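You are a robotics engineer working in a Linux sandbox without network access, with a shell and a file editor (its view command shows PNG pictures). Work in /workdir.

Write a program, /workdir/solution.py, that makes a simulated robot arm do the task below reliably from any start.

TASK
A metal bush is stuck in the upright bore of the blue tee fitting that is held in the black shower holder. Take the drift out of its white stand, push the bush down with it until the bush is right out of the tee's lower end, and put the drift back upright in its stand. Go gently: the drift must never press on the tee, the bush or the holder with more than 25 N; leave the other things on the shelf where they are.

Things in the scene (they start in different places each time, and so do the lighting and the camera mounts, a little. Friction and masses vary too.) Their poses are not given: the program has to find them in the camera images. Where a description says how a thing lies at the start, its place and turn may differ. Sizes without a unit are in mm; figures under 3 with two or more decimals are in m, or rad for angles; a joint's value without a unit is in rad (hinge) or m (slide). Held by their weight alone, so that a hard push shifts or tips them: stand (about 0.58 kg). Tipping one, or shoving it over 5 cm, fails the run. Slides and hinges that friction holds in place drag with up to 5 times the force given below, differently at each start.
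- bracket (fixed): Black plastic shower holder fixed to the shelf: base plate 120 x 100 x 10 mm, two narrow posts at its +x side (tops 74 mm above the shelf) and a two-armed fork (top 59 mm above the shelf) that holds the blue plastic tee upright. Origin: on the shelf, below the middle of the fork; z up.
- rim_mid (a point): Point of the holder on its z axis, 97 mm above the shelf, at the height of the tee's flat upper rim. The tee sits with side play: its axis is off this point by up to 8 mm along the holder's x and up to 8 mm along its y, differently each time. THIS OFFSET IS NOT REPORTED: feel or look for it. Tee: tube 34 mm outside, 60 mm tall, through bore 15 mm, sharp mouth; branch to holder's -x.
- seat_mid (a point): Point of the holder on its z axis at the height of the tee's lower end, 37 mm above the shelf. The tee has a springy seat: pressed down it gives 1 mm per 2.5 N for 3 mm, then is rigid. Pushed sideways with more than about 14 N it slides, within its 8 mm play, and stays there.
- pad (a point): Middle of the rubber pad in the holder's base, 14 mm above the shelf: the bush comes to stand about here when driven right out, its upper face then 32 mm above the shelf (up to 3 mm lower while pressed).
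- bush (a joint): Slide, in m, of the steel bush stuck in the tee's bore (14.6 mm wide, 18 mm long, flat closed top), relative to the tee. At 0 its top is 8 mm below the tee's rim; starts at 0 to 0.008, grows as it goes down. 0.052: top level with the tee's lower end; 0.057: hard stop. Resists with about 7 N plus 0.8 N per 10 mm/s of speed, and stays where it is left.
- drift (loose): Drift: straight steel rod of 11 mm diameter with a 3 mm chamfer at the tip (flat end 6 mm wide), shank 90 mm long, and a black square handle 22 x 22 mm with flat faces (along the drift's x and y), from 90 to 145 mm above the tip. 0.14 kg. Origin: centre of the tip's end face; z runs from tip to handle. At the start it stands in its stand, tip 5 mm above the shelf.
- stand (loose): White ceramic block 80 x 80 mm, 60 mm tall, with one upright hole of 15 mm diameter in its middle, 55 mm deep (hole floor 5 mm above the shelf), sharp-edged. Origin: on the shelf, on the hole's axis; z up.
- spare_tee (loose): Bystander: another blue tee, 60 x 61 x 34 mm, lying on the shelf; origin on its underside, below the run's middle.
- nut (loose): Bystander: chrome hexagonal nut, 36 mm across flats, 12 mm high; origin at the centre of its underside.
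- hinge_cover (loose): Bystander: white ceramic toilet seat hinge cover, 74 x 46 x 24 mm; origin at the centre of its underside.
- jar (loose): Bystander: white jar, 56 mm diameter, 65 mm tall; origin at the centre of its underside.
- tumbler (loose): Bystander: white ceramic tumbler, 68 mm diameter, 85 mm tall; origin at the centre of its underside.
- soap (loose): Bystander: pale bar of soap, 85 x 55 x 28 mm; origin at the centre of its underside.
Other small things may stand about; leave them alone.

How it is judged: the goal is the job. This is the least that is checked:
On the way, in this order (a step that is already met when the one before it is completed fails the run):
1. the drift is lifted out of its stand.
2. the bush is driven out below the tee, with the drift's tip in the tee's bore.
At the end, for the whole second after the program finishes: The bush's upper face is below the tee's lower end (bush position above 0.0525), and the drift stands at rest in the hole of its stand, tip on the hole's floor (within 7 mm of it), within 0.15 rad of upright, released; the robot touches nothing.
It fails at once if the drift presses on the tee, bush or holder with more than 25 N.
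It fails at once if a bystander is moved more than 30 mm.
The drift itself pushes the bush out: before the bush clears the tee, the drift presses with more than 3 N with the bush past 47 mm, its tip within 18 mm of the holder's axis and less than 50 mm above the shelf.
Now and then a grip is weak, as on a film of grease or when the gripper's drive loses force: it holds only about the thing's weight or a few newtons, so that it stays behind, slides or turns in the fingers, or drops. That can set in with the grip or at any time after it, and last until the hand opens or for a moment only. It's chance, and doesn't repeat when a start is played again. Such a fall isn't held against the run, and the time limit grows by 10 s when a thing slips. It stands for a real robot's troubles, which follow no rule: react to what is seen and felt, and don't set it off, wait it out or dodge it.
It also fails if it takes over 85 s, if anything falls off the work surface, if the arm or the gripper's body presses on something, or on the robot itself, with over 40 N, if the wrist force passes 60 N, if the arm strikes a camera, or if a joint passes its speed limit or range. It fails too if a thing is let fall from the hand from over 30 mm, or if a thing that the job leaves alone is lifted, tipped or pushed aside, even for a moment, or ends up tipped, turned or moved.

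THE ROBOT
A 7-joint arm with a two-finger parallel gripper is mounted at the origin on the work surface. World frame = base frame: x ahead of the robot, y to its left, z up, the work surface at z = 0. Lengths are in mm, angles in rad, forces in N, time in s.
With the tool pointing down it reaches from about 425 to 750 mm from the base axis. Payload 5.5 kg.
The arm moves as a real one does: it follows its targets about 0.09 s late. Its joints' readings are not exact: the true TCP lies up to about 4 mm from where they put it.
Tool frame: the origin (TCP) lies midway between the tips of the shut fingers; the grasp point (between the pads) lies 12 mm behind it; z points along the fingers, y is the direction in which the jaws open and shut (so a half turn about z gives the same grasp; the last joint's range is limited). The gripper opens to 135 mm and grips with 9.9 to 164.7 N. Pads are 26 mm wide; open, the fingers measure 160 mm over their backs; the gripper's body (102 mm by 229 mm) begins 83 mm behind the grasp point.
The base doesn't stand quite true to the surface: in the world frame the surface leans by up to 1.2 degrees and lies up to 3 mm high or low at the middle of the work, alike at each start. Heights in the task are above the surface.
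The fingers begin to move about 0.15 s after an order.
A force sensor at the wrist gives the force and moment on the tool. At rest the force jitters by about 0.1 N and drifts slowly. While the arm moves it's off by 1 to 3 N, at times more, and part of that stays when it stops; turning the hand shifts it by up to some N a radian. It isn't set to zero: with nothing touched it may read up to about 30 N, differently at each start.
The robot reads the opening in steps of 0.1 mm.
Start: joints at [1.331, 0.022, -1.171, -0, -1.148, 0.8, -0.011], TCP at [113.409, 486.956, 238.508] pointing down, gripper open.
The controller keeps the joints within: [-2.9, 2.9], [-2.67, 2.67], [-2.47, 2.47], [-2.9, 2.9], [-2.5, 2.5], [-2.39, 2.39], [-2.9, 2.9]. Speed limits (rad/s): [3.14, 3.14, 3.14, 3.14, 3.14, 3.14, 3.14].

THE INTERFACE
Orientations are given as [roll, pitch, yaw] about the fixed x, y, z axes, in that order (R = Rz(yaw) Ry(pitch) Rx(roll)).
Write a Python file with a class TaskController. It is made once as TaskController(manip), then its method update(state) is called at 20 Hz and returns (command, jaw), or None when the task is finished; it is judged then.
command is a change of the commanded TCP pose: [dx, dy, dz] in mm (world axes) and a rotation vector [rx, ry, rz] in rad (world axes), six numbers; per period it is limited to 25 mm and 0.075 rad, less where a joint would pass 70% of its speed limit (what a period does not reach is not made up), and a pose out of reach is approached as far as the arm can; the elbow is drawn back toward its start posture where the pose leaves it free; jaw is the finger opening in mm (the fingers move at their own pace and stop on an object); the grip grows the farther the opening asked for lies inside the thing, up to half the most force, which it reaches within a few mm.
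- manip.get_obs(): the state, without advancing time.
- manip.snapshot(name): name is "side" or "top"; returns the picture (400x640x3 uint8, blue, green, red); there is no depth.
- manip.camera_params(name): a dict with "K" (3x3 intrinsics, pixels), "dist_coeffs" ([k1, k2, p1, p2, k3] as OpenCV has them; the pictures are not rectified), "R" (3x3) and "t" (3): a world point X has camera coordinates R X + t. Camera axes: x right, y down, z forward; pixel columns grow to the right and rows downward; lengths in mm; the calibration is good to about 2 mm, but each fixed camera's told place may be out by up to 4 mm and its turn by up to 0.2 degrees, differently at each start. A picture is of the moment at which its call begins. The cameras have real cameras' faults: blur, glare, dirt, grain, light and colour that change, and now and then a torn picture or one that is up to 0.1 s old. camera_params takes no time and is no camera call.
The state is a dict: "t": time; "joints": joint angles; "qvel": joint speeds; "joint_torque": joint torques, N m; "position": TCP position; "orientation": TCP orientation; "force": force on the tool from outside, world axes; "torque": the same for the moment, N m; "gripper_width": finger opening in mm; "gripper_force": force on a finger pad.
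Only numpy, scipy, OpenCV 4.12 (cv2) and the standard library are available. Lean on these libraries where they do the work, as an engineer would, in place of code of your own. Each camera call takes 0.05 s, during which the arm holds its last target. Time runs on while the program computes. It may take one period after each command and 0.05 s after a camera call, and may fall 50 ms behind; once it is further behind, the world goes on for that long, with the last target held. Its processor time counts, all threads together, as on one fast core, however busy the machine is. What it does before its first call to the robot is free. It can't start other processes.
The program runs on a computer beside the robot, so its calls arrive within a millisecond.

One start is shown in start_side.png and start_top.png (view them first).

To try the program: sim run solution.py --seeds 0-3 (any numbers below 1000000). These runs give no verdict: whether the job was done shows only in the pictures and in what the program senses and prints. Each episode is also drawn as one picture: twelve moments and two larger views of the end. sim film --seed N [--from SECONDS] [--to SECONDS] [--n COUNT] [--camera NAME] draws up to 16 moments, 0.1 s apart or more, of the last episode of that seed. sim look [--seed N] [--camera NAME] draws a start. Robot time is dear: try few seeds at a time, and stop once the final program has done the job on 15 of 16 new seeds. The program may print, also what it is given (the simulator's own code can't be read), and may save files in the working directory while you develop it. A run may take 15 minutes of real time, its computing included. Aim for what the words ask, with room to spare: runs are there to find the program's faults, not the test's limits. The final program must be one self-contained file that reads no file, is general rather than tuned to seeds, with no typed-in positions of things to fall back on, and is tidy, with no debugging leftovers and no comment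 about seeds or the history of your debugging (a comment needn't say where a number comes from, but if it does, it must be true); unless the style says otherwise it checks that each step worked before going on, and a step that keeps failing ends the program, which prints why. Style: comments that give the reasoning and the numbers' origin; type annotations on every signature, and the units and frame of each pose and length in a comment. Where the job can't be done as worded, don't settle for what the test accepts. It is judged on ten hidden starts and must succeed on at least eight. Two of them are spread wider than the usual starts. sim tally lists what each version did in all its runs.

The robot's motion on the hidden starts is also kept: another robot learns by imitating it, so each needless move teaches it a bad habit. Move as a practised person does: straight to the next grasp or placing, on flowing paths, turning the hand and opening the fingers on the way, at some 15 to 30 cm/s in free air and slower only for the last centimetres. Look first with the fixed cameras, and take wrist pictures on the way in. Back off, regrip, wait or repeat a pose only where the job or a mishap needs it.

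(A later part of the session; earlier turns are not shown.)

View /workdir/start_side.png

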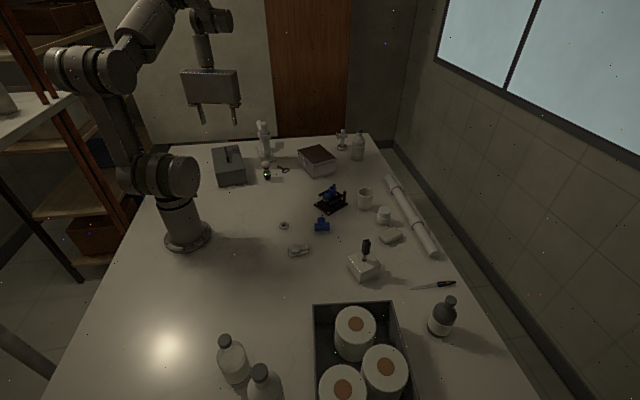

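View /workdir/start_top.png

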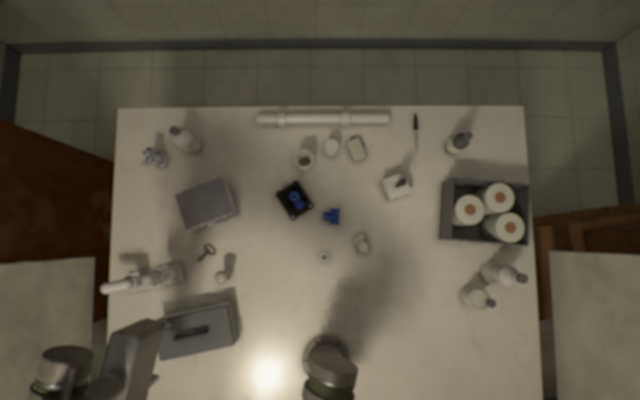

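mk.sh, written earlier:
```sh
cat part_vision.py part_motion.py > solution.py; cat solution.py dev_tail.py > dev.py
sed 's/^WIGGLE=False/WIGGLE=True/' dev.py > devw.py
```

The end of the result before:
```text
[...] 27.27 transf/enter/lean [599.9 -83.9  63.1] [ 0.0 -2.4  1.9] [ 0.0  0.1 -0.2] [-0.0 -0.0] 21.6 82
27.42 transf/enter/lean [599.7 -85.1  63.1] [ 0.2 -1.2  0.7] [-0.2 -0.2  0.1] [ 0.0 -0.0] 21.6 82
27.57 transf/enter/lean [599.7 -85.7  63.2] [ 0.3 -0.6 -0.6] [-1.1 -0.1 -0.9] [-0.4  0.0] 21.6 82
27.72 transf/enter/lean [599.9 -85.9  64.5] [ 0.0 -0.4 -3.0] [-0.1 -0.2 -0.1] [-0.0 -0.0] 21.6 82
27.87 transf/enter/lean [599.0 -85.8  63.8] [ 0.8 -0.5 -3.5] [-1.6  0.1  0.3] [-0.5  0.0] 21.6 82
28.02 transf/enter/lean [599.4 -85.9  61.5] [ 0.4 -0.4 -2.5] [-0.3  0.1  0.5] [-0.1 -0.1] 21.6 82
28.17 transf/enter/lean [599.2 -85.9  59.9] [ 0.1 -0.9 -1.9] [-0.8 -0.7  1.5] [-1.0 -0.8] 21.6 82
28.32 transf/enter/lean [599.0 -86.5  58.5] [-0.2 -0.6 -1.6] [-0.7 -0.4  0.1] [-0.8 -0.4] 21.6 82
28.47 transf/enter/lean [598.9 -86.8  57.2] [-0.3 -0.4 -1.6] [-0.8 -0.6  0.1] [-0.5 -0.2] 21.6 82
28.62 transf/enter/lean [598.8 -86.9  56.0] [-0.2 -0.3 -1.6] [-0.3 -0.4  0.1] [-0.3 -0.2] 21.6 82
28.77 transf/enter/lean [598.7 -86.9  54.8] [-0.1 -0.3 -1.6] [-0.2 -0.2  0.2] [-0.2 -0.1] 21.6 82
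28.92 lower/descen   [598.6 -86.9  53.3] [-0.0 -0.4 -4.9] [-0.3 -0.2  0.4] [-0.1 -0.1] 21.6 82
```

```bash
cd /workdir && cat part_motion.py
```

```bash
cd /workdir && cat part_vision.py; cat dev_tail.py faultA.py faultB.py mk.sh pl.py
```

```text


# ---------------------------------------------------------------------------------------------
# Motion
# ---------------------------------------------------------------------------------------------

DT = 0.05  # control period
LAG = 0.2  # s; how far the arm may be behind its target when pushing, joint friction included
RADIAL_ERROR = 3.5  # the cameras show the hand this much nearer the base axis than it reports
SENSOR_TO_TCP = 220.0  # lever of the wrist sensor, from the ratio of moment to side force

CRUISE, RAMP = 280.0, 0.6  # mm/s in free air; s to reach that speed
CREEP = 15.0  # mm/s where the tip may touch; a rigid touch costs up to 1 N per mm/s
INNER_REACH = 440.0  # paths bend to stay this far from the base axis
HOVER = 41.0  # the tip's clearance; the drift can slide 40 mm down before it leaves the pads
ABOVE_HANDLE = STAND_FLOOR + HANDLE_TOP + 40.0  # TCP height of the empty hand

GRIP_REACH = 105.0  # TCP to tip; this puts the pads on the middle of the handle
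DOUBT = 2.0  # how far off the tip's height may be while nothing has slipped
JAW_OPEN, JAW_SHUT = 50.0, 12.0  # shut is far enough inside the handle for the full 82 N
FIRM_GRIP = 72.0  # N on a pad; less means that the gripper has lost force

TOUCH = 3.0  # N; the reading wanders by up to about 2 N in slow moves
PRESS_LIMIT = 21.0  # N; leaves room below 25 N for the arm's lag and the sensor's error
BUSH_LEAST = 5.5  # N; the bush takes about 7 N or more, so giving way below this is a slip
TRIES = 3
SLIDING, JAMMED = "the drift slides in the fingers", "the bush resists the force that is allowed"

# Where to try for a hole, as offsets from the aim across and along the side camera's view. The
# tip's chamfer finds a hole from 4.5 mm away, so places 6 mm apart leave no gap. The aim is least
# sure along the view, so those places come first.
SEARCH = [radius * np.array([np.sin(angle), np.cos(angle)])
          for radius, degrees in ((0.0, [0]), (6.0, [0, 180, 60, 240, 120, 300]),
                                  (11.0, [0, 180, 30, 210, 150, 330, 60, 240, 120, 300, 90, 270]))
          for angle in np.radians(degrees)]


class Slipped(Exception):
    """The pads no longer hold the handle."""


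@dataclass
class Hole:
    """The stand's hole or the tee's bore."""

    name: str
    xy: Array  # where the TCP is when the drift's tip is on the hole's axis
    mouth: float  # height of the mouth
    floor: float  # height at which the tip rests in it


def outward(point: Array, distance: float) -> Array:
    """The point moved level, away from the base axis."""
    return point + distance * np.r_[point[:2], 0.0] / np.linalg.norm(point[:2])


def move_time(distance: float) -> float:
    """Long moves cruise between two ramps; short ones are all ramp, at the same acceleration."""
    ramps = abs(distance) / (CRUISE * RAMP)
    return max(RAMP * (ramps + 1.0 if ramps > 1.0 else 2.0 * np.sqrt(ramps)), DT)


def ease(t: float, duration: float) -> float:
    """Share of a move done at time t: the speed rises smoothly, holds, and falls smoothly."""
    ramp = min(RAMP, duration / 2)

    def ramped(s: float) -> float:
        u = np.clip(s / ramp, 0.0, 1.0)
        return ramp * (u ** 3 - u ** 4 / 2) + max(s - ramp, 0.0)

    t = min(t, duration)
    return (ramped(t) - ramped(t - duration + ramp)) / (duration - ramp)


def level_path(start: Array, end: Array) -> Callable[[float], Array]:
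    """Share done -> x, y: a straight line, bowed outward only if it passes too near the base."""
    shares = np.linspace(0.1, 0.9, 17)
    radii = np.linalg.norm(start + shares[:, None] * (end - start), axis=1)
    least = min(INNER_REACH, np.linalg.norm(start), np.linalg.norm(end))
    bow = max(np.max((least - radii) / (4 * shares * (1 - shares))), 0.0)

    def point(share: float) -> Array:
        xy = start + share * (end - start)
        return xy * (1.0 + bow * 4 * share * (1 - share) / np.linalg.norm(xy))

    return point


class TaskController:
    """Runs the job as a generator that is advanced once a period."""

    side: View  # the side camera at the start
    scene: Scene

    def __init__(self, manip: Any) -> None:
        self.manip = manip
        self.steps = self.job()
        self.state: dict = {}  # as the robot reports it, in the world frame
        self.tcp = np.zeros(3)  # measured TCP
        self.goal = np.zeros(3)  # commanded TCP
        self.turn = Rotation.identity()  # commanded orientation
        self.jaw = JAW_OPEN  # commanded opening
        self.holding = False
        self.reach = GRIP_REACH  # from the TCP down to the held drift's tip
        self.doubt = DOUBT  # how far off `reach` may be
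        self.seen_from_tcp = np.zeros(2)  # x, y of the tip as the side camera has it, from the TCP
        self.wrenches: deque[Array] = deque(maxlen=3)  # latest forces (N) and moments (N m)
        self.zero = np.zeros(6)  # their reading with the drift hanging free

    def update(self, state: dict) -> tuple[Array, float] | None:
        """World-frame change of the commanded pose (mm, rad) and the opening; None at the end."""
        to_shelf = SHELF_TURN.inv()
        self.tcp = outward(to_shelf.apply(state["position"] - SHELF_ORIGIN), -RADIAL_ERROR)
        self.wrenches.append(to_shelf.apply([state["force"], state["torque"]]).ravel())
        if not self.state:
            self.goal = self.tcp.copy()
            self.turn = to_shelf * Rotation.from_euler("xyz", state["orientation"])
        self.state = state
        goal, turn = self.goal.copy(), self.turn
        try:
            next(self.steps)
        except StopIteration:
            return None
        except Failure as failure:
            print(f"Stopped: {failure}.")
            return None
        change = [outward(self.goal, RADIAL_ERROR) - outward(goal, RADIAL_ERROR),
                  (self.turn * turn.inv()).as_rotvec()]
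        return SHELF_TURN.apply(change).ravel(), self.jaw

    # ----- the job -----

    def job(self) -> Steps[None]:
        self.scene = yield from self.look()
        stand = yield from self.reach_for_drift()
        yield from self.grip()
        tee = yield from self.aim_at_tee()

        hole, bush_out = stand, False  # `hole` is where the drift was last gripped
        for _ in range(TRIES + 1):
            try:
                if not bush_out:
                    if hole is stand:
                        yield from self.transfer(stand, tee)
                    yield from self.drive_bush(tee)
                    bush_out = True
                yield from self.transfer(tee, stand)
                yield from self.lower(stand)
                break
            except Slipped:
                hole = min(stand, tee, key=lambda h: np.linalg.norm(h.xy - self.tcp[:2]))
            if np.linalg.norm(hole.xy - self.tcp[:2]) > 25.0:
                raise Failure("the drift fell out of the hand on the way")
            print(f"The drift slipped out of the fingers at the {hole.name}.")
            if bush_out and hole is stand:
                break
            yield from self.grip_again(hole)
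        else:
            raise Failure("the drift keeps slipping out of the fingers")
        yield from self.let_go()
        print("Done: the bush is at its stop and the drift is back in its stand.")

    def look(self) -> Steps[Scene]:
        for _ in range(TRIES):
            self.side = self.view("side", 3)
            try:
                return survey(self.side, self.view("top", 3))
            except Failure as failure:
                reason = failure
            yield
        raise reason

    def reach_for_drift(self) -> Steps[Hole]:
        """One sweep to the handle, turning and narrowing the hand on the way. Gives the stand."""
        scene = self.scene
        # The side camera is as good as the top one across its view, and poorer along it.
        axes = self.side.axes(scene.tip_side)
        tip = scene.tip_top + ([0.5, 0.25] * (axes @ (scene.tip_side - scene.tip_top))) @ axes

        # Take the pair of the handle's faces that needs least turning of the hand, but keep the
        # last joint, which makes up for the base's swing, within 2.6 of its 2.9 rad.
        yaw_now = self.turn.as_euler("xyz")[2]
        swing = min(np.arctan2(p[1], p[0]) for p in (tip, scene.rim))
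        swing -= np.arctan2(self.tcp[1], self.tcp[0])
        middle = yaw_now + min(0.1, swing + 2.6 - np.pi / 4)
        yaw = middle + (scene.yaw - middle + np.pi / 4) % (np.pi / 2) - np.pi / 4

        yield from self.sweep(tip[:2], over=ABOVE_HANDLE, down_to=STAND_FLOOR + GRIP_REACH,
                              turn=Rotation.from_euler("xyz", [np.pi, 0.0, yaw]))
        yield from self.settle()
        return Hole("stand", tip[:2], STAND_MOUTH, STAND_FLOOR)

    def grip(self) -> Steps[None]:
        """Shut the fingers on the upright drift's handle and check the hold."""
        for _ in range(TRIES):
            while self.jaw > JAW_SHUT:  # slower near the handle: the stand slides at about 1 N
                self.jaw = max(self.jaw - (8.0 if self.jaw > 36.0 else 4.0), JAW_SHUT)
                yield
            yield from self.until(self.firm, 0.6)
            width = self.state["gripper_width"]
            by_corners = width > HANDLE_WIDTH + 4.0  # more than about 0.2 rad off square
            if width > HANDLE_WIDTH - 2.0 and not by_corners and self.firm():
                self.holding = True
                return
            yield from self.release()
            if by_corners:  # turn by 45 degrees, the way that eases the last joint
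                spin = np.copysign(np.pi / 4, self.state["joints"][6]) * UP
                yield from self.sweep(self.goal[:2], turn=Rotation.from_rotvec(spin) * self.turn)
        raise Failure("the fingers get no firm hold on the drift's handle")

    def aim_at_tee(self) -> Steps[Hole]:
        """Aim from the drift's place, so that the cameras' and the arm's errors mostly cancel.

        What is left is how far the fingers have pushed the drift in centring it.
        """
        scene = self.scene
        self.seen_from_tcp = scene.tip_side[:2] - self.tcp[:2]
        aim = self.tcp + scene.rim - scene.tip_top
        pushed = (yield from self.see_held(in_stand=True)) @ self.side.axes(scene.tip_side)
        self.seen_from_tcp += pushed[:2]
        # The tip follows the handle along the jaw axis; along the pads the drift only leans.
        aim -= (pushed @ self.jaw_axis()) * self.jaw_axis()
        return Hole("tee", aim[:2], TEE_RIM, BUSH_LOWEST)

    def transfer(self, source: Hole, target: Hole) -> Steps[None]:
        """Take the drift from one hole and put its tip in the other."""
        for attempt in range(1, TRIES + 1):
            if (yield from self.carry(source, target)):
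                break
            print(f"The grip has lost force; gripping again in the {source.name}.")
            yield from self.regrip(0.1 * attempt)
        else:
            raise Failure("the gripper keeps losing force")

        aside, up = yield from self.see_held(in_stand=False)
        if up < -6.0:  # less than this is within the picture's error
            print(f"The drift has slid about {-up:.0f} mm down in the fingers.")
            # The fit can be off by the depth of the handle's top face in the picture.
            self.reach, self.doubt = self.reach - up, 12.0
        # The picture is about as sure as the aim at the tee; the way back into the stand is
        # known better, unless the drift has turned in the fingers.
        if target.name == "tee" or abs(aside) > 3.0:
            target.xy = target.xy - 0.6 * aside * self.side.axes(target.xy)[0, :2]
        yield from self.enter(target)

    def carry(self, source: Hole, target: Hole) -> Steps[bool]:
        """Up, over and to rest above the target in one flow; False if the grip fails at once."""
        seated = self.tcp[2]
        for _ in self.sweep(target.xy, over=TEE_RIM + HOVER + self.reach,
                            down_to=target.mouth + HOVER + self.reach,
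                            clear=source.mouth + 15.0 + self.reach):
            if self.tcp[2] < seated + 4.0 and not self.firm():
                return False
            if self.tip_height() < source.mouth - 3.0:
                source.xy = self.tcp[:2].copy()  # the stand may be nudged until the tip is out
            yield
        yield from self.settle()
        return True

    def enter(self, hole: Hole) -> Steps[None]:
        """Feel the tip into a hole; after a landing beside it, hop to the next place."""
        axes = self.side.axes(hole.xy)[:, :2]
        inside = hole.mouth - (SEAT_GIVE + 0.5 + self.doubt)  # lower than a pressed rim can be
        self.tare()
        for offset in SEARCH:
            xy = hole.xy + offset @ axes
            if offset.any() and not (yield from self.hop(xy)):
                break
            touched = yield from self.descend(inside, hole.mouth + self.doubt, CREEP, xy)
            if not touched or (yield from self.lean(inside)):
                break
        else:
            raise Failure(f"the drift's tip can't find the hole of the {hole.name}")
        hole.xy = self.tcp[:2].copy()

    def lean(self, inside: float) -> Steps[bool]:
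        """Press with 5 N and give way sideways; whether the tip slides in to height `inside`."""
        for period in range(40):
            push = self.force()[2]
            self.give_way(5.0, 0.3)
            self.goal[2] -= np.clip(2.0 * (5.0 - push), -6.0, 8.0) * DT
            yield from self.tick()
            if self.tip_height() < inside:
                return True
            # The 45-degree chamfer would turn much of the push into side force; a flat doesn't.
            if period >= 5 and push > TOUCH and np.linalg.norm(self.side_force()) < 0.3 * push:
                break
        return False

    def hop(self, xy: Array) -> Steps[bool]:
        """Lift the tip just clear and move to x, y. False if a wall shows it is in the hole."""
        start = self.tcp.copy()
        for _ in self.sweep(xy, over=start[2] + 4.5, clear=start[2] + 4.0):
            yield
            if self.force()[2] < 2.0 and np.linalg.norm(self.side_force()) > TOUCH:
                yield from self.sweep(start[:2])
                return False
        yield from self.settle()
        return True

    def drive_bush(self, tee: Hole) -> Steps[None]:
        """Push the bush to its hard stop, mending a weak grip or a jam on the way."""
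        for attempt in range(1, TRIES + 2):
            try:
                trouble = yield from self.push(tee)
            except Slipped:  # the pads have run down to the handle's end, some 70 mm from the tip
                tee.floor = max(self.tcp[2] - 72.0, BUSH_OUT)
                raise
            self.goal[2] = self.tcp[2] + 1.0  # stop pressing
            if trouble is None:
                tee.floor = BUSH_OUT
                self.reach, self.doubt = self.tcp[2] - (BUSH_OUT - SEAT_GIVE), DOUBT
                return
            print(f"Pushing stopped: {trouble}.")
            if trouble == SLIDING:
                yield from self.regrip(0.1 * attempt)
                tee.floor -= 1.5  # the bush may have gone on for one more period
                self.reach = self.tcp[2] - tee.floor
                continue
            yield from self.sweep(self.goal[:2], over=self.goal[2] + 7.0)
            yield from self.settle()
            if tee.floor > BUSH_LOWEST - 2.0:  # what never moved may have been the rim
                self.reach, self.doubt = self.reach - (TEE_RIM - BUSH_LOWEST), DOUBT
                yield from self.enter(tee)
        raise Failure(trouble)

    def push(self, tee: Hole) -> Steps[str | None]:
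        """Push down until the hard stop is felt. Gives None then, or else the trouble.

        Heights count from the first touch, with the bush taken to be as low as it can be
        (`tee.floor`, kept up to date). So the stop never comes early, wherever the handle is held.
        """
        speed, height = CREEP, self.tip_height()
        drags: list[float] = []  # the moving bush's friction, N
        met = firm_at = None  # tip heights: on meeting the bush, and when last pushing it firmly
        while True:
            push = self.force()[2]
            sunk = np.clip(push / SEAT_RATE, 0.0, SEAT_GIVE)
            friction = push - BUSH_DAMPING * max(height - self.tip_height(), 0.0) / DT
            drag = np.median(drags[-20:]) if drags else 0.0
            if met is None and push > 2.0:
                met = firm_at = tee.floor - sunk
                self.reach = self.tcp[2] - met
            elif push < 1.0 and not drags:  # it was only a brush with the wall
                met = None
            height = self.tip_height()
            if friction > max(BUSH_LEAST, 0.65 * drag):
                firm_at, tee.floor = height, min(tee.floor, height + sunk)
                if met - height > SEAT_GIVE:
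                    drags.append(friction)

            # The stop shows as a sudden rise above the drag; it comes with the seat pressed down.
            to_slow = height - LAG * speed - (BUSH_OUT - SEAT_GIVE + 0.5)
            if to_slow < 1.0 and push > min(drag + 3.5 if drag else np.inf, PRESS_LIMIT - 1.0):
                return None
            if np.linalg.norm(self.force()) > PRESS_LIMIT:
                return JAMMED
            if self.tcp[2] < TEE_RIM + 8.0:
                raise Slipped
            # Going on without force for longer than the seat's give means the drift is sliding.
            if met is None and height < tee.floor - 20.0:
                return SLIDING
            if met is not None and (not self.firm() or firm_at - height > SEAT_GIVE + 0.5):
                return SLIDING

            # Up to 25 mm/s (2 N of damping) once the bush moves, braking at 75 mm/s^2 to a speed
            # at which meeting the stop stays within the limit.
            slow = np.clip(PRESS_LIMIT - drag - 2.5, 1.5, 6.0)
            if drags:
                wanted = min(25.0, np.sqrt(slow ** 2 + 150.0 * max(to_slow, 0.0)),
                             5.0 * (PRESS_LIMIT - push))
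            else:
                wanted = min(CREEP if to_slow > 5.0 else slow, PRESS_LIMIT - 1.5 - push)
            speed = np.clip(wanted, 1.5, speed + 4.0)
            self.goal[2] -= speed * DT
            self.give_way(2.0, 0.7)
            yield from self.tick()

    def lower(self, stand: Hole) -> Steps[None]:
        """Put the tip down on the hole's floor."""
        # With a weak grip the floor isn't felt, but well below its height the tip must be on it.
        yield from self.descend(stand.floor - 6.0 - self.doubt, stand.floor + self.doubt, 7.0)
        self.goal[2] = self.tcp[2]

    def let_go(self) -> Steps[None]:
        """Open the hand, rise clear and see that the drift stands in its stand."""
        tip = self.tcp[:2] + self.seen_from_tcp
        yield from self.release()
        yield from self.sweep(self.goal[:2], over=ABOVE_HANDLE)
        for _ in range(TRIES):
            if still_standing(self.view("side", 1), self.scene.scenery, tip):
                return
            yield
        raise Failure("the drift is not seen standing in its stand")

    # ----- mishaps -----

    def regrip(self, pause: float) -> Steps[None]:
        """Open for `pause` s and shut again before the drift, on its flat end, can lean over."""
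        self.goal[2] = self.tcp[2] + 1.0
        self.jaw = HANDLE_WIDTH + 8.0
        yield from self.wait(pause)
        self.jaw = JAW_SHUT
        yield from self.wait(0.3)
        yield from self.until(self.firm, 0.4)

    def grip_again(self, hole: Hole) -> Steps[None]:
        """Go back to the handle of a drift that was left standing in a hole."""
        yield from self.release()
        self.reach, self.doubt = GRIP_REACH, DOUBT
        yield from self.sweep(hole.xy, down_to=hole.floor + GRIP_REACH)
        yield from self.settle()
        self.tare()
        self.zero[2] -= DRIFT_WEIGHT
        yield from self.grip()

    # ----- senses -----

    def view(self, name: str, frames: int) -> View:
        """A camera's view now, from one picture or three."""
        pictures = [self.manip.snapshot(name) for _ in range(frames)]
        return View(name, self.manip.camera_params(name), (pictures * 3)[:3])

    def see_held(self, in_stand: bool) -> Steps[Array]:
        """The held drift's offsets, as fit_held gives them; zero if it can't be made out."""
        for _ in range(2):
            yield from self.tick()
            height = STAND_FLOOR if in_stand else self.tip_height()
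            tip = np.r_[self.tcp[:2] + self.seen_from_tcp, height]
            seen = fit_held(self.view("side", 1), self.scene.scenery, tip, self.reach,
                            self.jaw_axis(), in_stand)
            if seen is not None:
                return seen
        return np.zeros(2)

    def tip_height(self) -> float:
        return self.tcp[2] - self.reach

    def jaw_axis(self) -> Array:
        return self.turn.apply([0.0, 1.0, 0.0])

    def firm(self) -> bool:
        return self.state["gripper_force"] > FIRM_GRIP

    def tare(self) -> None:
        self.zero = np.mean(self.wrenches, axis=0)

    def force(self) -> Array:
        """Contact force on the drift."""
        return (self.wrenches[-1] - self.zero)[:3]

    def side_force(self) -> Array:
        """Level force (x, y) on the tip, from the moment, which is far less noisy."""
        moment = (self.wrenches[-1] - self.zero)[3:]
        return 1000.0 * np.array([-moment[1], moment[0]]) / (SENSOR_TO_TCP + self.reach)

    # ----- moves -----

    def tick(self) -> Steps[None]:
        """One period; fingers that close further have lost the handle."""
        yield
        if self.holding and self.state["gripper_width"] < HANDLE_WIDTH - 4.0:
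            self.holding = False
            raise Slipped

    def wait(self, duration: float) -> Steps[None]:
        for _ in range(round(duration / DT)):
            yield from self.tick()

    def until(self, done: Callable[[], bool], at_most: float) -> Steps[None]:
        for _ in range(round(at_most / DT)):
            if done():
                return
            yield from self.tick()

    def settle(self) -> Steps[None]:
        """Let the arm catch up with its target."""
        yield from self.wait(0.1)
        yield from self.until(lambda: np.linalg.norm(self.goal - self.tcp) < 1.6, 0.4)

    def release(self) -> Steps[None]:
        self.holding = False
        self.jaw = JAW_OPEN
        yield from self.until(lambda: self.state["gripper_width"] > JAW_OPEN - 10.0, 1.0)

    def give_way(self, gain: float, ignored: float) -> None:
        """Move with the side force, at `gain` mm/s per N above `ignored` N, up to 8 mm/s."""
        force = self.side_force()
        size = np.linalg.norm(force)
        if size > ignored:
            self.goal[:2] += force / size * min(gain * (size - ignored), 8.0) * DT

    def sweep(self, xy: Array, over: float | None = None, down_to: float | None = None,
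              clear: float | None = None, turn: Rotation | None = None) -> Steps[None]:
        """Move the TCP to x, y by way of height `over`, and on down to `down_to`, in one flow.

        With `clear`, the hand first rises straight until the TCP has passed that height.
        """
        start, turn_from = self.goal.copy(), self.turn
        over = start[2] if over is None else over
        rise, fall = over - start[2], 0.0 if down_to is None else over - down_to
        spin = np.zeros(3) if turn is None else (turn * turn_from.inv()).as_rotvec()
        path = level_path(start[:2], xy)

        level_time = max(move_time(np.linalg.norm(xy - start[:2])), 1.5 * np.linalg.norm(spin))
        rise_time, fall_time, level_start = move_time(rise), move_time(fall), 0.0
        if clear is None:
            rise_time = max(rise_time, level_time)
        else:
            while rise * ease(level_start, rise_time) < min(clear - start[2], rise - 0.1):
                level_start += DT
        # The fall rounds the corner: the level move ends before the hand is 50 mm down.
        fall_start = max(level_start + level_time - 0.45, 0.0)
        end = max(rise_time, level_start + level_time, fall_start + fall_time)
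        for t in np.arange(DT, end + DT, DT):
            share = ease(t - level_start, level_time)
            z = start[2] + rise * ease(t, rise_time) - fall * ease(t - fall_start, fall_time)
            self.goal = np.r_[path(share), z]
            self.turn = Rotation.from_rotvec(share * spin) * turn_from
            yield from self.tick()

    def descend(self, end: float, slow_from: float, creep: float,
                xy: Array | None = None) -> Steps[bool]:
        """Lower the tip toward height `end`, at `creep` mm/s from height `slow_from` on.

        Steers the TCP to x, y while above that height. Gives whether the tip touched something.
        """
        speed = creep
        while self.tip_height() > end:
            to_slow = max(self.tip_height() - LAG * speed - slow_from, 0.0)
            early = to_slow > 0.0
            if self.force()[2] > (1.5 * TOUCH if early else TOUCH):  # noisier at speed
                self.goal[2] = max(self.goal[2], self.tcp[2] - 1.0)
                if early:  # a real touch outlasts a jolt of the arm
                    yield from self.wait(0.3)
                    speed = 0.0
                if not early or self.force()[2] > 2.0:
                    return True
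            # Gentle changes of speed keep the hand's inertia out of the force reading.
            speed = min(speed + 250.0 * DT, 90.0, np.sqrt(creep ** 2 + 300.0 * to_slow))
            self.goal[2] -= speed * DT
            if xy is not None and early:
                self.goal[:2] += 0.4 * (xy - self.goal[:2])
            else:
                self.give_way(4.0, 0.4)
            yield from self.tick()
        return False
```

```text
"""Drive a stuck bush out of a tee with a drift, then stand the drift back in its stand.

The fixed cameras find the drift and the tee. The drift is gripped by its handle and carried over
the tee, where a side picture checks how it sits in the hand. It is felt into the bore, pushes the
bush to its hard stop, and goes back to the place where it left the stand.

Lengths are in mm, angles in rad, forces in N, times in s. All poses are in the shelf frame (the
world frame tilted and raised so that the shelf is z = 0) unless a comment says otherwise.
"""
from collections import deque
from dataclasses import dataclass
from typing import Any, Callable, Generator, TypeVar

import cv2
import numpy as np
from scipy.optimize import OptimizeResult, approx_fprime, least_squares
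from scipy.spatial.transform import Rotation

cv2.setNumThreads(1)  # all threads' time is charged, so more threads gain nothing

Array = np.ndarray
Shape = Callable[[Array], list[Array]]  # pose parameters -> convex parts' corners, far to near
Result = TypeVar("Result")
Steps = Generator[None, None, Result]  # a motion; each yield lasts one control period

# The shelf frame in the world frame, which is alike at each start. The lean was measured by
# touching the stand and the tee in many places, the height with the two cameras.
SHELF_TURN = Rotation.from_rotvec([0.0, -0.019, 0.0])
SHELF_ORIGIN = np.array([0.0, 0.0, -12.5])

# Heights above the shelf and sizes, from the task's description.
STAND_MOUTH, STAND_FLOOR = 60.0, 5.0
TEE_RIM = 97.0
BUSH_LOWEST = 81.0  # the bush's top starts here or up to 8 mm higher
BUSH_OUT = 32.0  # the bush's top at its hard stop, seat unloaded
SEAT_GIVE, SEAT_RATE = 3.0, 2.5  # mm, N/mm
BUSH_DAMPING = 0.08  # N per mm/s
HANDLE_WIDTH, HANDLE_TOP = 22.0, 145.0  # the top is measured from the tip
DRIFT_WEIGHT = 1.4  # N
UP = np.array([0.0, 0.0, 1.0])


class Failure(Exception):
    """A step keeps failing; the message says why."""


# ---------------------------------------------------------------------------------------------
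# Vision
# ---------------------------------------------------------------------------------------------

LUMA = np.float32([0.114, 0.587, 0.299])  # weights of blue, green, red
# The search map covers the part of the shelf that the arm can work on.
CELL = 3.0  # side of a cell, about one pixel
MAP_X, MAP_Y = np.meshgrid(np.arange(240.0, 800.0, CELL), np.arange(-450.0, 450.0, CELL))
IN_REACH = np.abs(np.hypot(MAP_X, MAP_Y) - 587.5) < 200.0  # 425 to 750 mm, and a margin

# Per camera: blur (px), sharpening, and how much a dark outline shrinks (px), fitted to pictures.
OPTICS = {"side": (0.6, 0.7, 0.2), "top": (1.2, 0.0, 0.45)}


def blueness(image: Array) -> Array:
    return image[..., 0] - 0.5 * (image[..., 1] + image[..., 2])


class View:
    """What one fixed camera sees, white-balanced so that the shelf is 1."""

    def __init__(self, name: str, params: dict, frames: list[Array]) -> None:
        self.optics = OPTICS[name]
        self.K, self.dist = np.asarray(params["K"]), np.asarray(params["dist_coeffs"])
        # Shelf frame -> camera frame.
        self.R = params["R"] @ SHELF_TURN.as_matrix()
        self.t = params["R"] @ SHELF_ORIGIN + params["t"]
        self.rvec = cv2.Rodrigues(self.R)[0]
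        self.eye = -self.R.T @ self.t

        # The median of three drops a torn frame; clipping to the neighbours drops bad pixels.
        a, b, c = frames
        image = np.maximum(np.minimum(a, b), np.minimum(np.maximum(a, b), c)).astype(np.float32)
        around = np.uint8([[1, 1, 1], [1, 0, 1], [1, 1, 1]])
        image = np.clip(image, cv2.erode(image, around) - 6, cv2.dilate(image, around) + 6)
        shelf = np.median(self.window(image, [MAP_X.mean(), 0.0, 0.0], 60)[::9], axis=0)
        self.colour = image / shelf
        self.blue = blueness(self.colour)
        self.grey = (image @ LUMA) / (shelf @ LUMA)
        # Brightness in which blue things count as light, so they don't merge with a black handle.
        self.light = self.grey + np.maximum(cv2.blur(self.blue, (3, 3)) - 0.08, 0.0)

    def project(self, points: Any) -> Array:
        """Pixels of points in the shelf frame."""
        points = np.asarray(points, float).reshape(-1, 3)
        return cv2.projectPoints(points, self.rvec, self.t, self.K, self.dist)[0].reshape(-1, 2)

    def window(self, image: Array, point: Any, half: int) -> Array:
        """The colours within `half` pixels of a point, as a list."""
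        u, v = self.project(point)[0].astype(int)
        return image[max(v - half, 0):v + half, max(u - half, 0):u + half].reshape(-1, 3)

    def plan(self, image: Array, z: float) -> Array:
        """The image on the search map, as if all it shows lay at height z."""
        corner = self.R @ [MAP_X[0, 0], MAP_Y[0, 0], z] + self.t
        cell_to_ray = np.c_[self.R[:, :2] * CELL, corner]
        maps = cv2.initUndistortRectifyMap(self.K, self.dist, np.linalg.inv(cell_to_ray),
                                           np.eye(3), MAP_X.shape[::-1], cv2.CV_32FC1)
        return cv2.remap(image, *maps, cv2.INTER_LINEAR, borderMode=cv2.BORDER_REPLICATE)

    def axes(self, point: Array) -> Array:
        """Level unit vectors across and along the line of sight to a point."""
        x, y = (point[:2] - self.eye[:2]) / np.linalg.norm(point[:2] - self.eye[:2])
        return np.array([[y, -x, 0.0], [x, y, 0.0]])


def disc(diameter: float) -> Array:
    cells = int(diameter / CELL) | 1
    return cv2.getStructuringElement(cv2.MORPH_ELLIPSE, (cells, cells))


def disc_mean(plan: Array, diameter: float) -> Array:
    kernel = disc(diameter).astype(np.float32)
    return cv2.filter2D(plan, -1, kernel / kernel.sum())


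def peaks(score: Array, least: float, what: str) -> list[Array]:
    """x, y of the best cell in reach, and of up to two rivals that score nearly as well."""
    score = score * IN_REACH
    if score.max() < least:
        raise Failure(f"the cameras don't show {what}")
    found, rival = [], 0.7 * score.max()
    while len(found) < 3 and score.max() > rival:
        cell = np.unravel_index(score.argmax(), score.shape)
        found.append(np.array([MAP_X[cell], MAP_Y[cell]]))
        score = score * (np.hypot(MAP_X - MAP_X[cell], MAP_Y - MAP_Y[cell]) > 50.0)
    return found


def tee_score(side: View, top: View) -> Array:
    """Blue at the rim's height in both views, over a black plate: the spare tee is neither."""
    def blue_spot(view: View, z: float) -> Array:
        plan = view.plan(view.blue / (view.grey + 0.3), z)
        return np.maximum(disc_mean(plan, 30) - disc_mean(plan, 150), 0.0)

    plan = top.plan(np.log(top.grey + 0.1), 10.0)
    plate = np.maximum(disc_mean(plan, 220) - disc_mean(cv2.dilate(plan, disc(15)), 90), 0.0)
    return np.cbrt(blue_spot(top, TEE_RIM - 2) * blue_spot(side, TEE_RIM - 9) * plate)


def drift_score(side: View, top: View) -> Array:
    """A small dark spot from above that is a dark upright bar from the side, at handle height."""
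    plan = top.plan(np.log(top.light + 0.1), 140.0)
    spot = disc_mean(cv2.morphologyEx(plan, cv2.MORPH_BLACKHAT, disc(50)), 15)
    bars = cv2.morphologyEx(np.log(side.light + 0.1), cv2.MORPH_BLACKHAT, np.ones((1, 13)))
    levels = [disc_mean(side.plan(bars, z), 15) for z in (100, 112, 124, 136, 148)]
    return np.sqrt(np.maximum(spot * np.sort(levels, axis=0)[:4].mean(axis=0), 0.0))


def ring(radius: float, *heights: float) -> Array:
    """Corners of a 12-gon with the circle's area, about the z axis, at each height."""
    angles = np.arange(12) * np.pi / 6
    outline = 1.023 * radius * np.c_[np.cos(angles), np.sin(angles)]
    return np.array([[x, y, z] for z in heights for x, y in outline])


def box(xs: tuple, ys: tuple, zs: tuple) -> Array:
    return np.array([[x, y, z] for x in xs for y in ys for z in zs], float)


def placed(parts: list[Array], origin: Any, yaw: float) -> list[Array]:
    """A model's parts, turned about z and moved to a point of the shelf frame."""
    cos, sin = np.cos(yaw), np.sin(yaw)
    return [part @ [[cos, sin, 0], [-sin, cos, 0], [0, 0, 1]] + origin for part in parts]


# Models, with sizes trimmed to what fits the pictures best. The drift's origin is its tip; the
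# tee's is the middle of its rim, with the branch along -x.
HALF = (-10.5, 10.5)
HANDLE = [box(HALF, HALF, (92.4, 143.5)), box(HALF, HALF, (143.5,))]  # body, top face
STANDING_DRIFT = [ring(7.5, 55.0), ring(5.5, 55.0, 92.4), *HANDLE]  # with the stand's hole
WHOLE_DRIFT = [ring(5.5, 3.5, 92.4), *HANDLE]
HANDLE_YAWS = (0.0, np.pi / 6, np.pi / 3)  # starts for a fit; a square repeats every 90 degrees
TEE = [ring(15.0, -46.0, -10.0)[:, ::-1] - 25.0 * UP,  # branch
       ring(18.5, -45.0, 0.0), ring(18.5, 0.0), ring(8.0, 0.0)]  # tube, rim, bore


class Match:
    """Compares a model with a patch of a picture, to a fraction of a pixel.

    The parts are drawn, blurred as the camera blurs, and each is given the shade that fits best,
    so the light doesn't matter. What lies behind them is filled in from their surroundings.
    """

    FINE = 2  # samples per pixel, each way

    def __init__(self, view: View, image: Array, shape: Shape, poses: list[Array],
                 scenery: Array | None = None) -> None:
        """The patch covers all `poses`; `scenery` is a picture without the model, if any."""
        self.view, self.shape = view, shape
        pixels = view.project(np.vstack([part for pose in poses for part in shape(pose)]))
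        self.corner = np.maximum(pixels.min(axis=0).astype(int) - 7, 0)
        end = pixels.max(axis=0).astype(int) + 9
        crop = np.s_[self.corner[1]:end[1], self.corner[0]:end[0]]
        self.image = image[crop]
        self.scenery = np.ones_like(self.image) if scenery is None else scenery[crop] + 0.2
        self.behind = np.zeros_like(self.image)
        self.used = np.ones(self.image.shape, bool)
        rows, cols = (np.indices(np.array(self.image.shape) * self.FINE) + 0.5) / self.FINE - 0.5
        self.samples = np.float32([cols.ravel(), rows.ravel(), np.ones(rows.size)])
        self.shades = np.zeros(0)

    def draw(self, pose: Array) -> Array:
        """Share of each pixel that each part fills: rows x columns x parts."""
        blur, sharpening, shrink = self.view.optics
        parts = self.shape(pose)
        pixels = np.float32(self.view.project(np.vstack(parts)) - self.corner)
        layers, uncovered = [], 1.0
        for part in np.split(pixels, np.cumsum([len(p) for p in parts])[:-1])[::-1]:
            hull = cv2.convexHull(part)[:, 0]
            edges = np.roll(hull, -1, axis=0) - hull
            inward = edges[:, ::-1] * np.float32([-1, 1]) / np.hypot(*edges.T)[:, None]
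            depth = (np.c_[inward, -(inward * hull).sum(axis=1)] @ self.samples).min(axis=0)
            cover = np.clip((depth - shrink) * self.FINE + 0.5, 0.0, 1.0)
            layers.append(cover * uncovered)
            uncovered = uncovered * (1.0 - cover)
        rows, cols = self.image.shape
        fine = np.stack(layers[::-1], axis=1).reshape(rows * self.FINE, cols * self.FINE, -1)
        soft = cv2.GaussianBlur(cv2.resize(fine, (cols, rows), interpolation=cv2.INTER_AREA),
                                (0, 0), blur)
        return soft + sharpening * (soft - cv2.GaussianBlur(soft, (0, 0), 1.5))

    def focus(self, poses: list[Array], border: float) -> None:
        """Use the pixels within `border` px of the model; the rest show what is behind it."""
        clear = np.all([self.draw(pose).sum(axis=2) < 0.4 for pose in poses], axis=0)
        distance = cv2.distanceTransform(np.uint8(clear), cv2.DIST_L2, 3)
        known = np.float64(distance > border)
        # Shadows and exposure scale the scenery; the 0.2 keeps the ratio tame where it is black.
        now, before = (cv2.GaussianBlur(known * image, (31, 31), 1.5)
                       for image in (self.image + 0.2, self.scenery))
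        self.behind = self.scenery * now / (before + 1e-30) - 0.2
        self.used = distance <= border + 0.5

    def residual(self, pose: Array) -> Array:
        layers = self.draw(pose)[self.used]
        seen = self.image[self.used] - self.behind[self.used] * (1.0 - layers.sum(axis=1))
        normal = layers.T @ layers + 1e-3 * np.eye(layers.shape[1])
        self.shades = np.linalg.solve(normal, layers.T @ seen)
        return seen - layers @ self.shades

    def misfit(self, pose: Array) -> float:
        return np.abs(self.residual(pose)).sum()

    def best_of(self, poses: list[Array]) -> Array:
        return min(poses, key=self.misfit)

    def explained(self, pose: Array) -> float:
        """Share of the patch's difference from its background that the model accounts for."""
        without = (self.image - self.behind)[self.used]
        return 1.0 - np.square(self.residual(pose)).sum() / np.square(without).sum()


def refine(residual: Callable[[Array], Array], pose: Array, steps: list[float]) -> OptimizeResult:
    """Robust fit; `steps` are changes of the parameters worth about a tenth of a pixel."""
    return least_squares(residual, pose, jac=lambda p: approx_fprime(p, residual, steps),
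                         x_scale=np.multiply(steps, 5), loss="soft_l1", f_scale=0.05,
                         max_nfev=8, ftol=1e-3)


def fit_tee(top: View, guess: Array) -> Array:
    """Middle of the tee's rim, from the blue ring it makes in the top view."""
    # Balance both black and white, so that neither the plate nor the shelf looks blue.
    near, wide = (top.window(top.colour, [*guess, 30.0], half) for half in (12, 30))
    black = np.median(near[near @ LUMA <= np.percentile(near @ LUMA, 15)], axis=0)
    white = np.median(wide[wide @ LUMA >= np.median(wide @ LUMA)], axis=0)
    blue = blueness((top.colour - black) / (white - black))

    # Poses are x, y, yaw. The guess is the middle of the blue, a little toward the branch.
    poses = [np.r_[guess + 5.0 * np.array([np.cos(a), np.sin(a)]), a]
             for a in np.arange(12) * np.pi / 6]
    match = Match(top, blue, lambda p: placed(TEE, [p[0], p[1], TEE_RIM], p[2]), poses)
    pose = match.best_of(poses)
    for border in (4.5, 3.0):
        match.focus([pose], border)
        match.behind[:] = np.median(match.image[~match.used])
        pose = refine(match.residual, pose, [0.3, 0.3, 0.03]).x
    if match.explained(pose) < 0.8:
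        raise Failure("the tee's rim is not clear in the top view")
    return np.r_[pose[:2], TEE_RIM]


def standing_drift(pose: Array) -> list[Array]:
    """The drift in its stand at x, y, yaw."""
    return placed(STANDING_DRIFT, [pose[0], pose[1], STAND_FLOOR], pose[2])


def match_standing(view: View, guess: Array) -> tuple[Match, Array, float]:
    """Fit the standing drift near x, y; gives the match, a better x, y and the share explained."""
    poses = [np.r_[guess, yaw] for yaw in HANDLE_YAWS]
    border = 2.5 * view.optics[0]  # px; as far as the blur spreads
    match = Match(view, view.light, standing_drift, poses)
    match.focus(poses, border + 1.5)
    pose = refine(match.residual, match.best_of(poses), [0.3, 0.3, 0.03]).x
    match.focus([np.r_[pose[:2], yaw] for yaw in (0.0, np.pi / 4)], border)
    return match, pose[:2], match.explained(pose)


def still_standing(side: View, scenery: Array, xy: Array) -> bool:
    """Whether the handle shows as a dark bar within 12 mm of x, y; it may lean in the hole."""
    asides, heights = np.arange(-27.0, 28.0, 3.0), (105.0, 115.0, 125.0, 135.0)
    points = [np.r_[xy, z] + aside * side.axes(xy)[0] for aside in asides for z in heights]
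    u, v = np.rint(side.project(points)).astype(int).T
    now, empty = (image[v, u].reshape(len(asides), -1).mean(axis=1)
                  for image in (side.light, scenery))
    change = now / empty
    return bool(change[np.abs(asides) <= 12.0].min() < 0.75 * np.percentile(change, 75))


@dataclass
class Scene:
    """The start as seen. A camera is off by a few mm, but alike for all that it sees."""

    rim: Array  # middle of the tee's rim, by the top camera
    tip_top: Array  # the drift's tip, by the top camera
    tip_side: Array  # the drift's tip, by the side camera
    yaw: float  # turn of the handle, modulo a quarter turn
    scenery: Array  # the side picture with the drift painted out


def survey(side: View, top: View) -> Scene:
    """Search the work area for the tee and the drift, then fit their models."""
    rim = fit_tee(top, peaks(tee_score(side, top), 0.05, "the tee in its holder")[0])
    off_holder = np.hypot(MAP_X - rim[0], MAP_Y - rim[1]) > 90.0
    candidates = [(match_standing(side, guess), match_standing(top, guess))
                  for guess in peaks(drift_score(side, top) * off_holder, 0.12, "the drift")]
    (in_side, xy_side, _), (in_top, xy_top, _) = max(candidates, key=lambda c: c[0][2] * c[1][2])

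    def both(p: Array) -> Array:
        """Each camera has its own x, y; the yaw is shared."""
        return np.r_[in_side.residual(p[[0, 1, 4]]), in_top.residual(p[2:])]

    fits = [refine(both, np.r_[xy_side, xy_top, yaw], [0.3] * 4 + [0.03])
            for yaw in HANDLE_YAWS]
    pose = min(fits, key=lambda fit: fit.cost).x
    if in_top.explained(pose[2:]) < 0.6 or np.linalg.norm(pose[:2] - pose[2:4]) > 25.0:
        raise Failure("the two cameras don't agree on the drift")

    scenery = side.light.copy()
    (u, v), (rows, cols) = in_side.corner, in_side.image.shape
    scenery[v:v + rows, u:u + cols][in_side.used] = in_side.behind[in_side.used]
    tip_side, tip_top = np.r_[pose[:2], STAND_FLOOR], np.r_[pose[2:4], STAND_FLOOR]
    return Scene(rim, tip_top, tip_side, pose[4], scenery)


def fit_held(side: View, scenery: Array, tip: Array, reach: float, jaw_axis: Array,
             in_stand: bool) -> Array | None:
    """How far the gripped drift is from where its `tip` should be, or None if that isn't clear.

    The result is (across the line of sight, second), where the second offset is along the line of
    sight for a drift in its stand, which can't have slid, and upward for one in the air.
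    """
    across, along = side.axes(tip)
    near_jaw = -jaw_axis * np.sign(jaw_axis @ along)
    yaw = np.arctan2(near_jaw[1], near_jaw[0])
    # The fingers, 12.5 mm thick, shut on the handle; their tips are `reach` above the drift's.
    far, near = (box((11.0 * sign, 23.5 * sign), (-12.0, 12.0), (reach + 3.0, reach + 55.0))
                 for sign in (-1, 1))

    def shape(p: Array) -> list[Array]:
        hand = tip + p[0] * across + (p[1] * along if in_stand else 0.0)
        drift = (placed(STANDING_DRIFT, hand, yaw) if in_stand
                 else placed(WHOLE_DRIFT, hand + p[1] * UP, yaw))
        return [*placed([far], hand, yaw), *drift, *placed([near], hand, yaw)]

    # In the air the drift can only slide down, and after 40 mm it has left the pads.
    seconds = np.arange(-8.0, 9.0, 4.0) if in_stand else np.arange(-40.0, 5.0, 4.0)
    corners = [np.array([a, b]) for a in (-6.0, 6.0) for b in seconds[[0, -1]]]
    match = Match(side, side.light, shape, corners, scenery)
    match.focus(corners + [np.zeros(2)], 1.5)
    still = match.best_of([np.array([a, 0.0]) for a in np.arange(-9.0, 10.0, 3.0)])
    moved = match.best_of([np.array([still[0], b]) for b in seconds])
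    match.focus([still, moved], 2.0)
    pose = refine(match.residual, still, [0.3, 0.5]).x
    # Clutter behind the hand can mimic a slide, so a slide has to fit clearly better.
    if abs(moved[1] - pose[1]) > 4.0:
        moved = refine(match.residual, moved, [0.3, 0.5]).x
        pose = moved if match.misfit(moved) < 0.85 * match.misfit(pose) else pose
    return pose if match.explained(pose) > 0.6 else None

import pickle,os,time
Base=TaskController
WIGGLE=False
_fh=fit_held
def fit_held(*a):
    r=_fh(*a);print('held',r);return r
class Spy:
    def __init__(s,m): s.m=m;s.pics=[];s.tag='start'
    def snapshot(s,n):
        st=s.m.get_obs();im=s.m.snapshot(n);s.pics.append((s.tag,n,st,im));return im
    def camera_params(s,n): return s.m.camera_params(n)
class TaskController(Base):
    def __init__(s,m):
        super().__init__(Spy(m));s.log=[];s.notes={}
    def update(s,st):
        np.set_printoptions(precision=1,suppress=True)
        try: r=super().update(st)
        except Exception:
            import traceback;print(traceback.format_exc());r=None
        g=s.steps;names=[]
        while g is not None and g.gi_frame is not None:
            if g.gi_code.co_name not in names+['job','tick']: names.append(g.gi_code.co_name)
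            g=g.gi_yieldfrom
        tag='/'.join(n[:6] for n in names);s.manip.tag=tag
        s.log.append(dict(st,position=s.tcp.copy(),world=st['position'],cmd=s.goal.copy(),tag=tag,jaw=s.jaw,f=s.force(),sf=s.side_force(),reach=s.reach))
        if r is None:
            name=f'/workdir/logs/r{time.time_ns()//1000000%100000000}.pkl'
            pickle.dump(dict(log=s.log,pics=s.manip.pics,notes=s.notes,cam={n:s.manip.camera_params(n) for n in('side','top')}),open(name,'wb'))
            L=[l for l in s.log if l['tag'].startswith(('drive','enter'))]
            g=[l['gripper_force'] for l in s.log if 'transf' in l['tag'] or 'drive' in l['tag'] or 'enter' in l['tag']]
            print(name,'maxF %.1f'%max([np.linalg.norm(l['f']) for l in L]+[0]),'q7 %.2f'%max(abs(l['joints'][6]) for l in s.log),'mingrip %.0f'%min(g+[99]))
        return r
    def say(s,k,*a):
        s.notes.setdefault(k,[]).append((s.state['position'],s.tcp.copy(),s.reach,a));print('%.1f'%s.state['t'],k,s.tcp,*a)
    def grip(s):
        yield from super().grip();sc=s.scene;s.notes['scene']=(sc.rim,sc.tip_top,sc.tip_side,sc.yaw);s.say('grip',s.state['gripper_width'],(sc.tip_side-sc.tip_top)[:2],round(np.degrees(s.turn.as_euler('xyz')[2])))
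    def enter(s,h):
        xy=h.xy.copy();t=s.state['t'];yield from super().enter(h);s.say('in '+h.name,'moved',s.tcp[:2]-xy,'took %.1f'%(s.state['t']-t));s.aim=xy;s.notes.setdefault('aim',xy)
    def drive_bush(s,tee):
        n=len(s.log);yield from super().drive_bush(tee);s.say('stop','reach %.1f'%s.reach,'drag %.1f'%np.median([l['f'][2] for l in s.log[n:]]),'moved',s.tcp[:2]-s.aim)
        if WIGGLE:
            yield from s.sweep(s.goal[:2],over=s.reach+82);yield from s.wait(.3);c=s.tcp[:2].copy()
            for ax in (0,1):
                e=[]
                for sg in(1,-1):
                    a=s.goal[ax]
                    while -sg*s.side_force()[ax]<1.2 and abs(s.goal[ax]-a)<12: s.goal[ax]+=sg*.3;yield
                    e.append(s.tcp[ax])
                c[ax]=np.mean(e);d=c[ax]-s.goal[ax]
                for _ in range(8): s.goal[ax]+=d/8;yield
                print('gap %.1f'%(e[0]-e[1]))
            s.say('centre',c-s.aim)
    def release(s):
        s.say('release','tip %.1f'%s.tip_height());yield from super().release()

# injected faults: drift stays behind in the stand, wrong aim at the tee, stays behind in the tee, wrong aim at the stand
Dev=TaskController
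class TaskController(Dev):
    done=set();fake=False
    def firm(s): return s.fake or super().firm()
    def carry(s,src,tgt):
        if src.name not in s.done:
            s.done.add(src.name);z=s.tcp[2];s.fake=True;s.jaw=25;yield from s.wait(.3)
            try:
                for _ in super().carry(src,tgt):
                    if s.tcp[2]>z+18: s.jaw=JAW_SHUT
                    yield
            finally: s.fake=False
        tgt.xy=tgt.xy+([1,-7] if tgt.name=='tee' else [5,5])
        return (yield from super().carry(src,tgt))
    def see_held(s,in_stand):
        r=yield from super().see_held(in_stand);return r

# injected faults: handle held 14 mm higher than believed (a slide), grip lets the hand run down mid-push unannounced
Dev=TaskController
class TaskController(Dev):
    fake=False;n=0
    def firm(s): return s.fake or super().firm()
    def aim_at_tee(s):
        tee=yield from super().aim_at_tee();yield from s.release();yield from s.sweep(s.goal[:2],over=s.goal[2]+16);yield from s.settle();yield from s.grip();return tee
    def push(s,tee):
        g=super().push(tee);s.n+=1
        try:
            while True:
                if s.n==1 and s.tip_height()<62: s.fake=True;s.jaw=23
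                next(g);yield
        except StopIteration as e:
            s.fake=False;return e.value
cat part_vision.py part_motion.py > solution.py; cat solution.py dev_tail.py > dev.py
sed 's/^WIGGLE=False/WIGGLE=True/' dev.py > devw.py
import pickle,sys,numpy as np
np.set_printoptions(suppress=True,linewidth=200,precision=1,floatmode='fixed',sign=' ')
d=pickle.load(open(sys.argv[1],'rb'));L=d['log']
a,b,st=[float(x) for x in sys.argv[2:5]]
for l in L[::int(st)]:
    if a<=l['t']<=b: print(f"{l['t']:.2f} {l['tag']:14s}",l['position']-[0,0,l['reach']],l['cmd']-l['position'],l['f'],l['sf'],f"{l['gripper_width']:.1f} {l['gripper_force']:.0f}")
```

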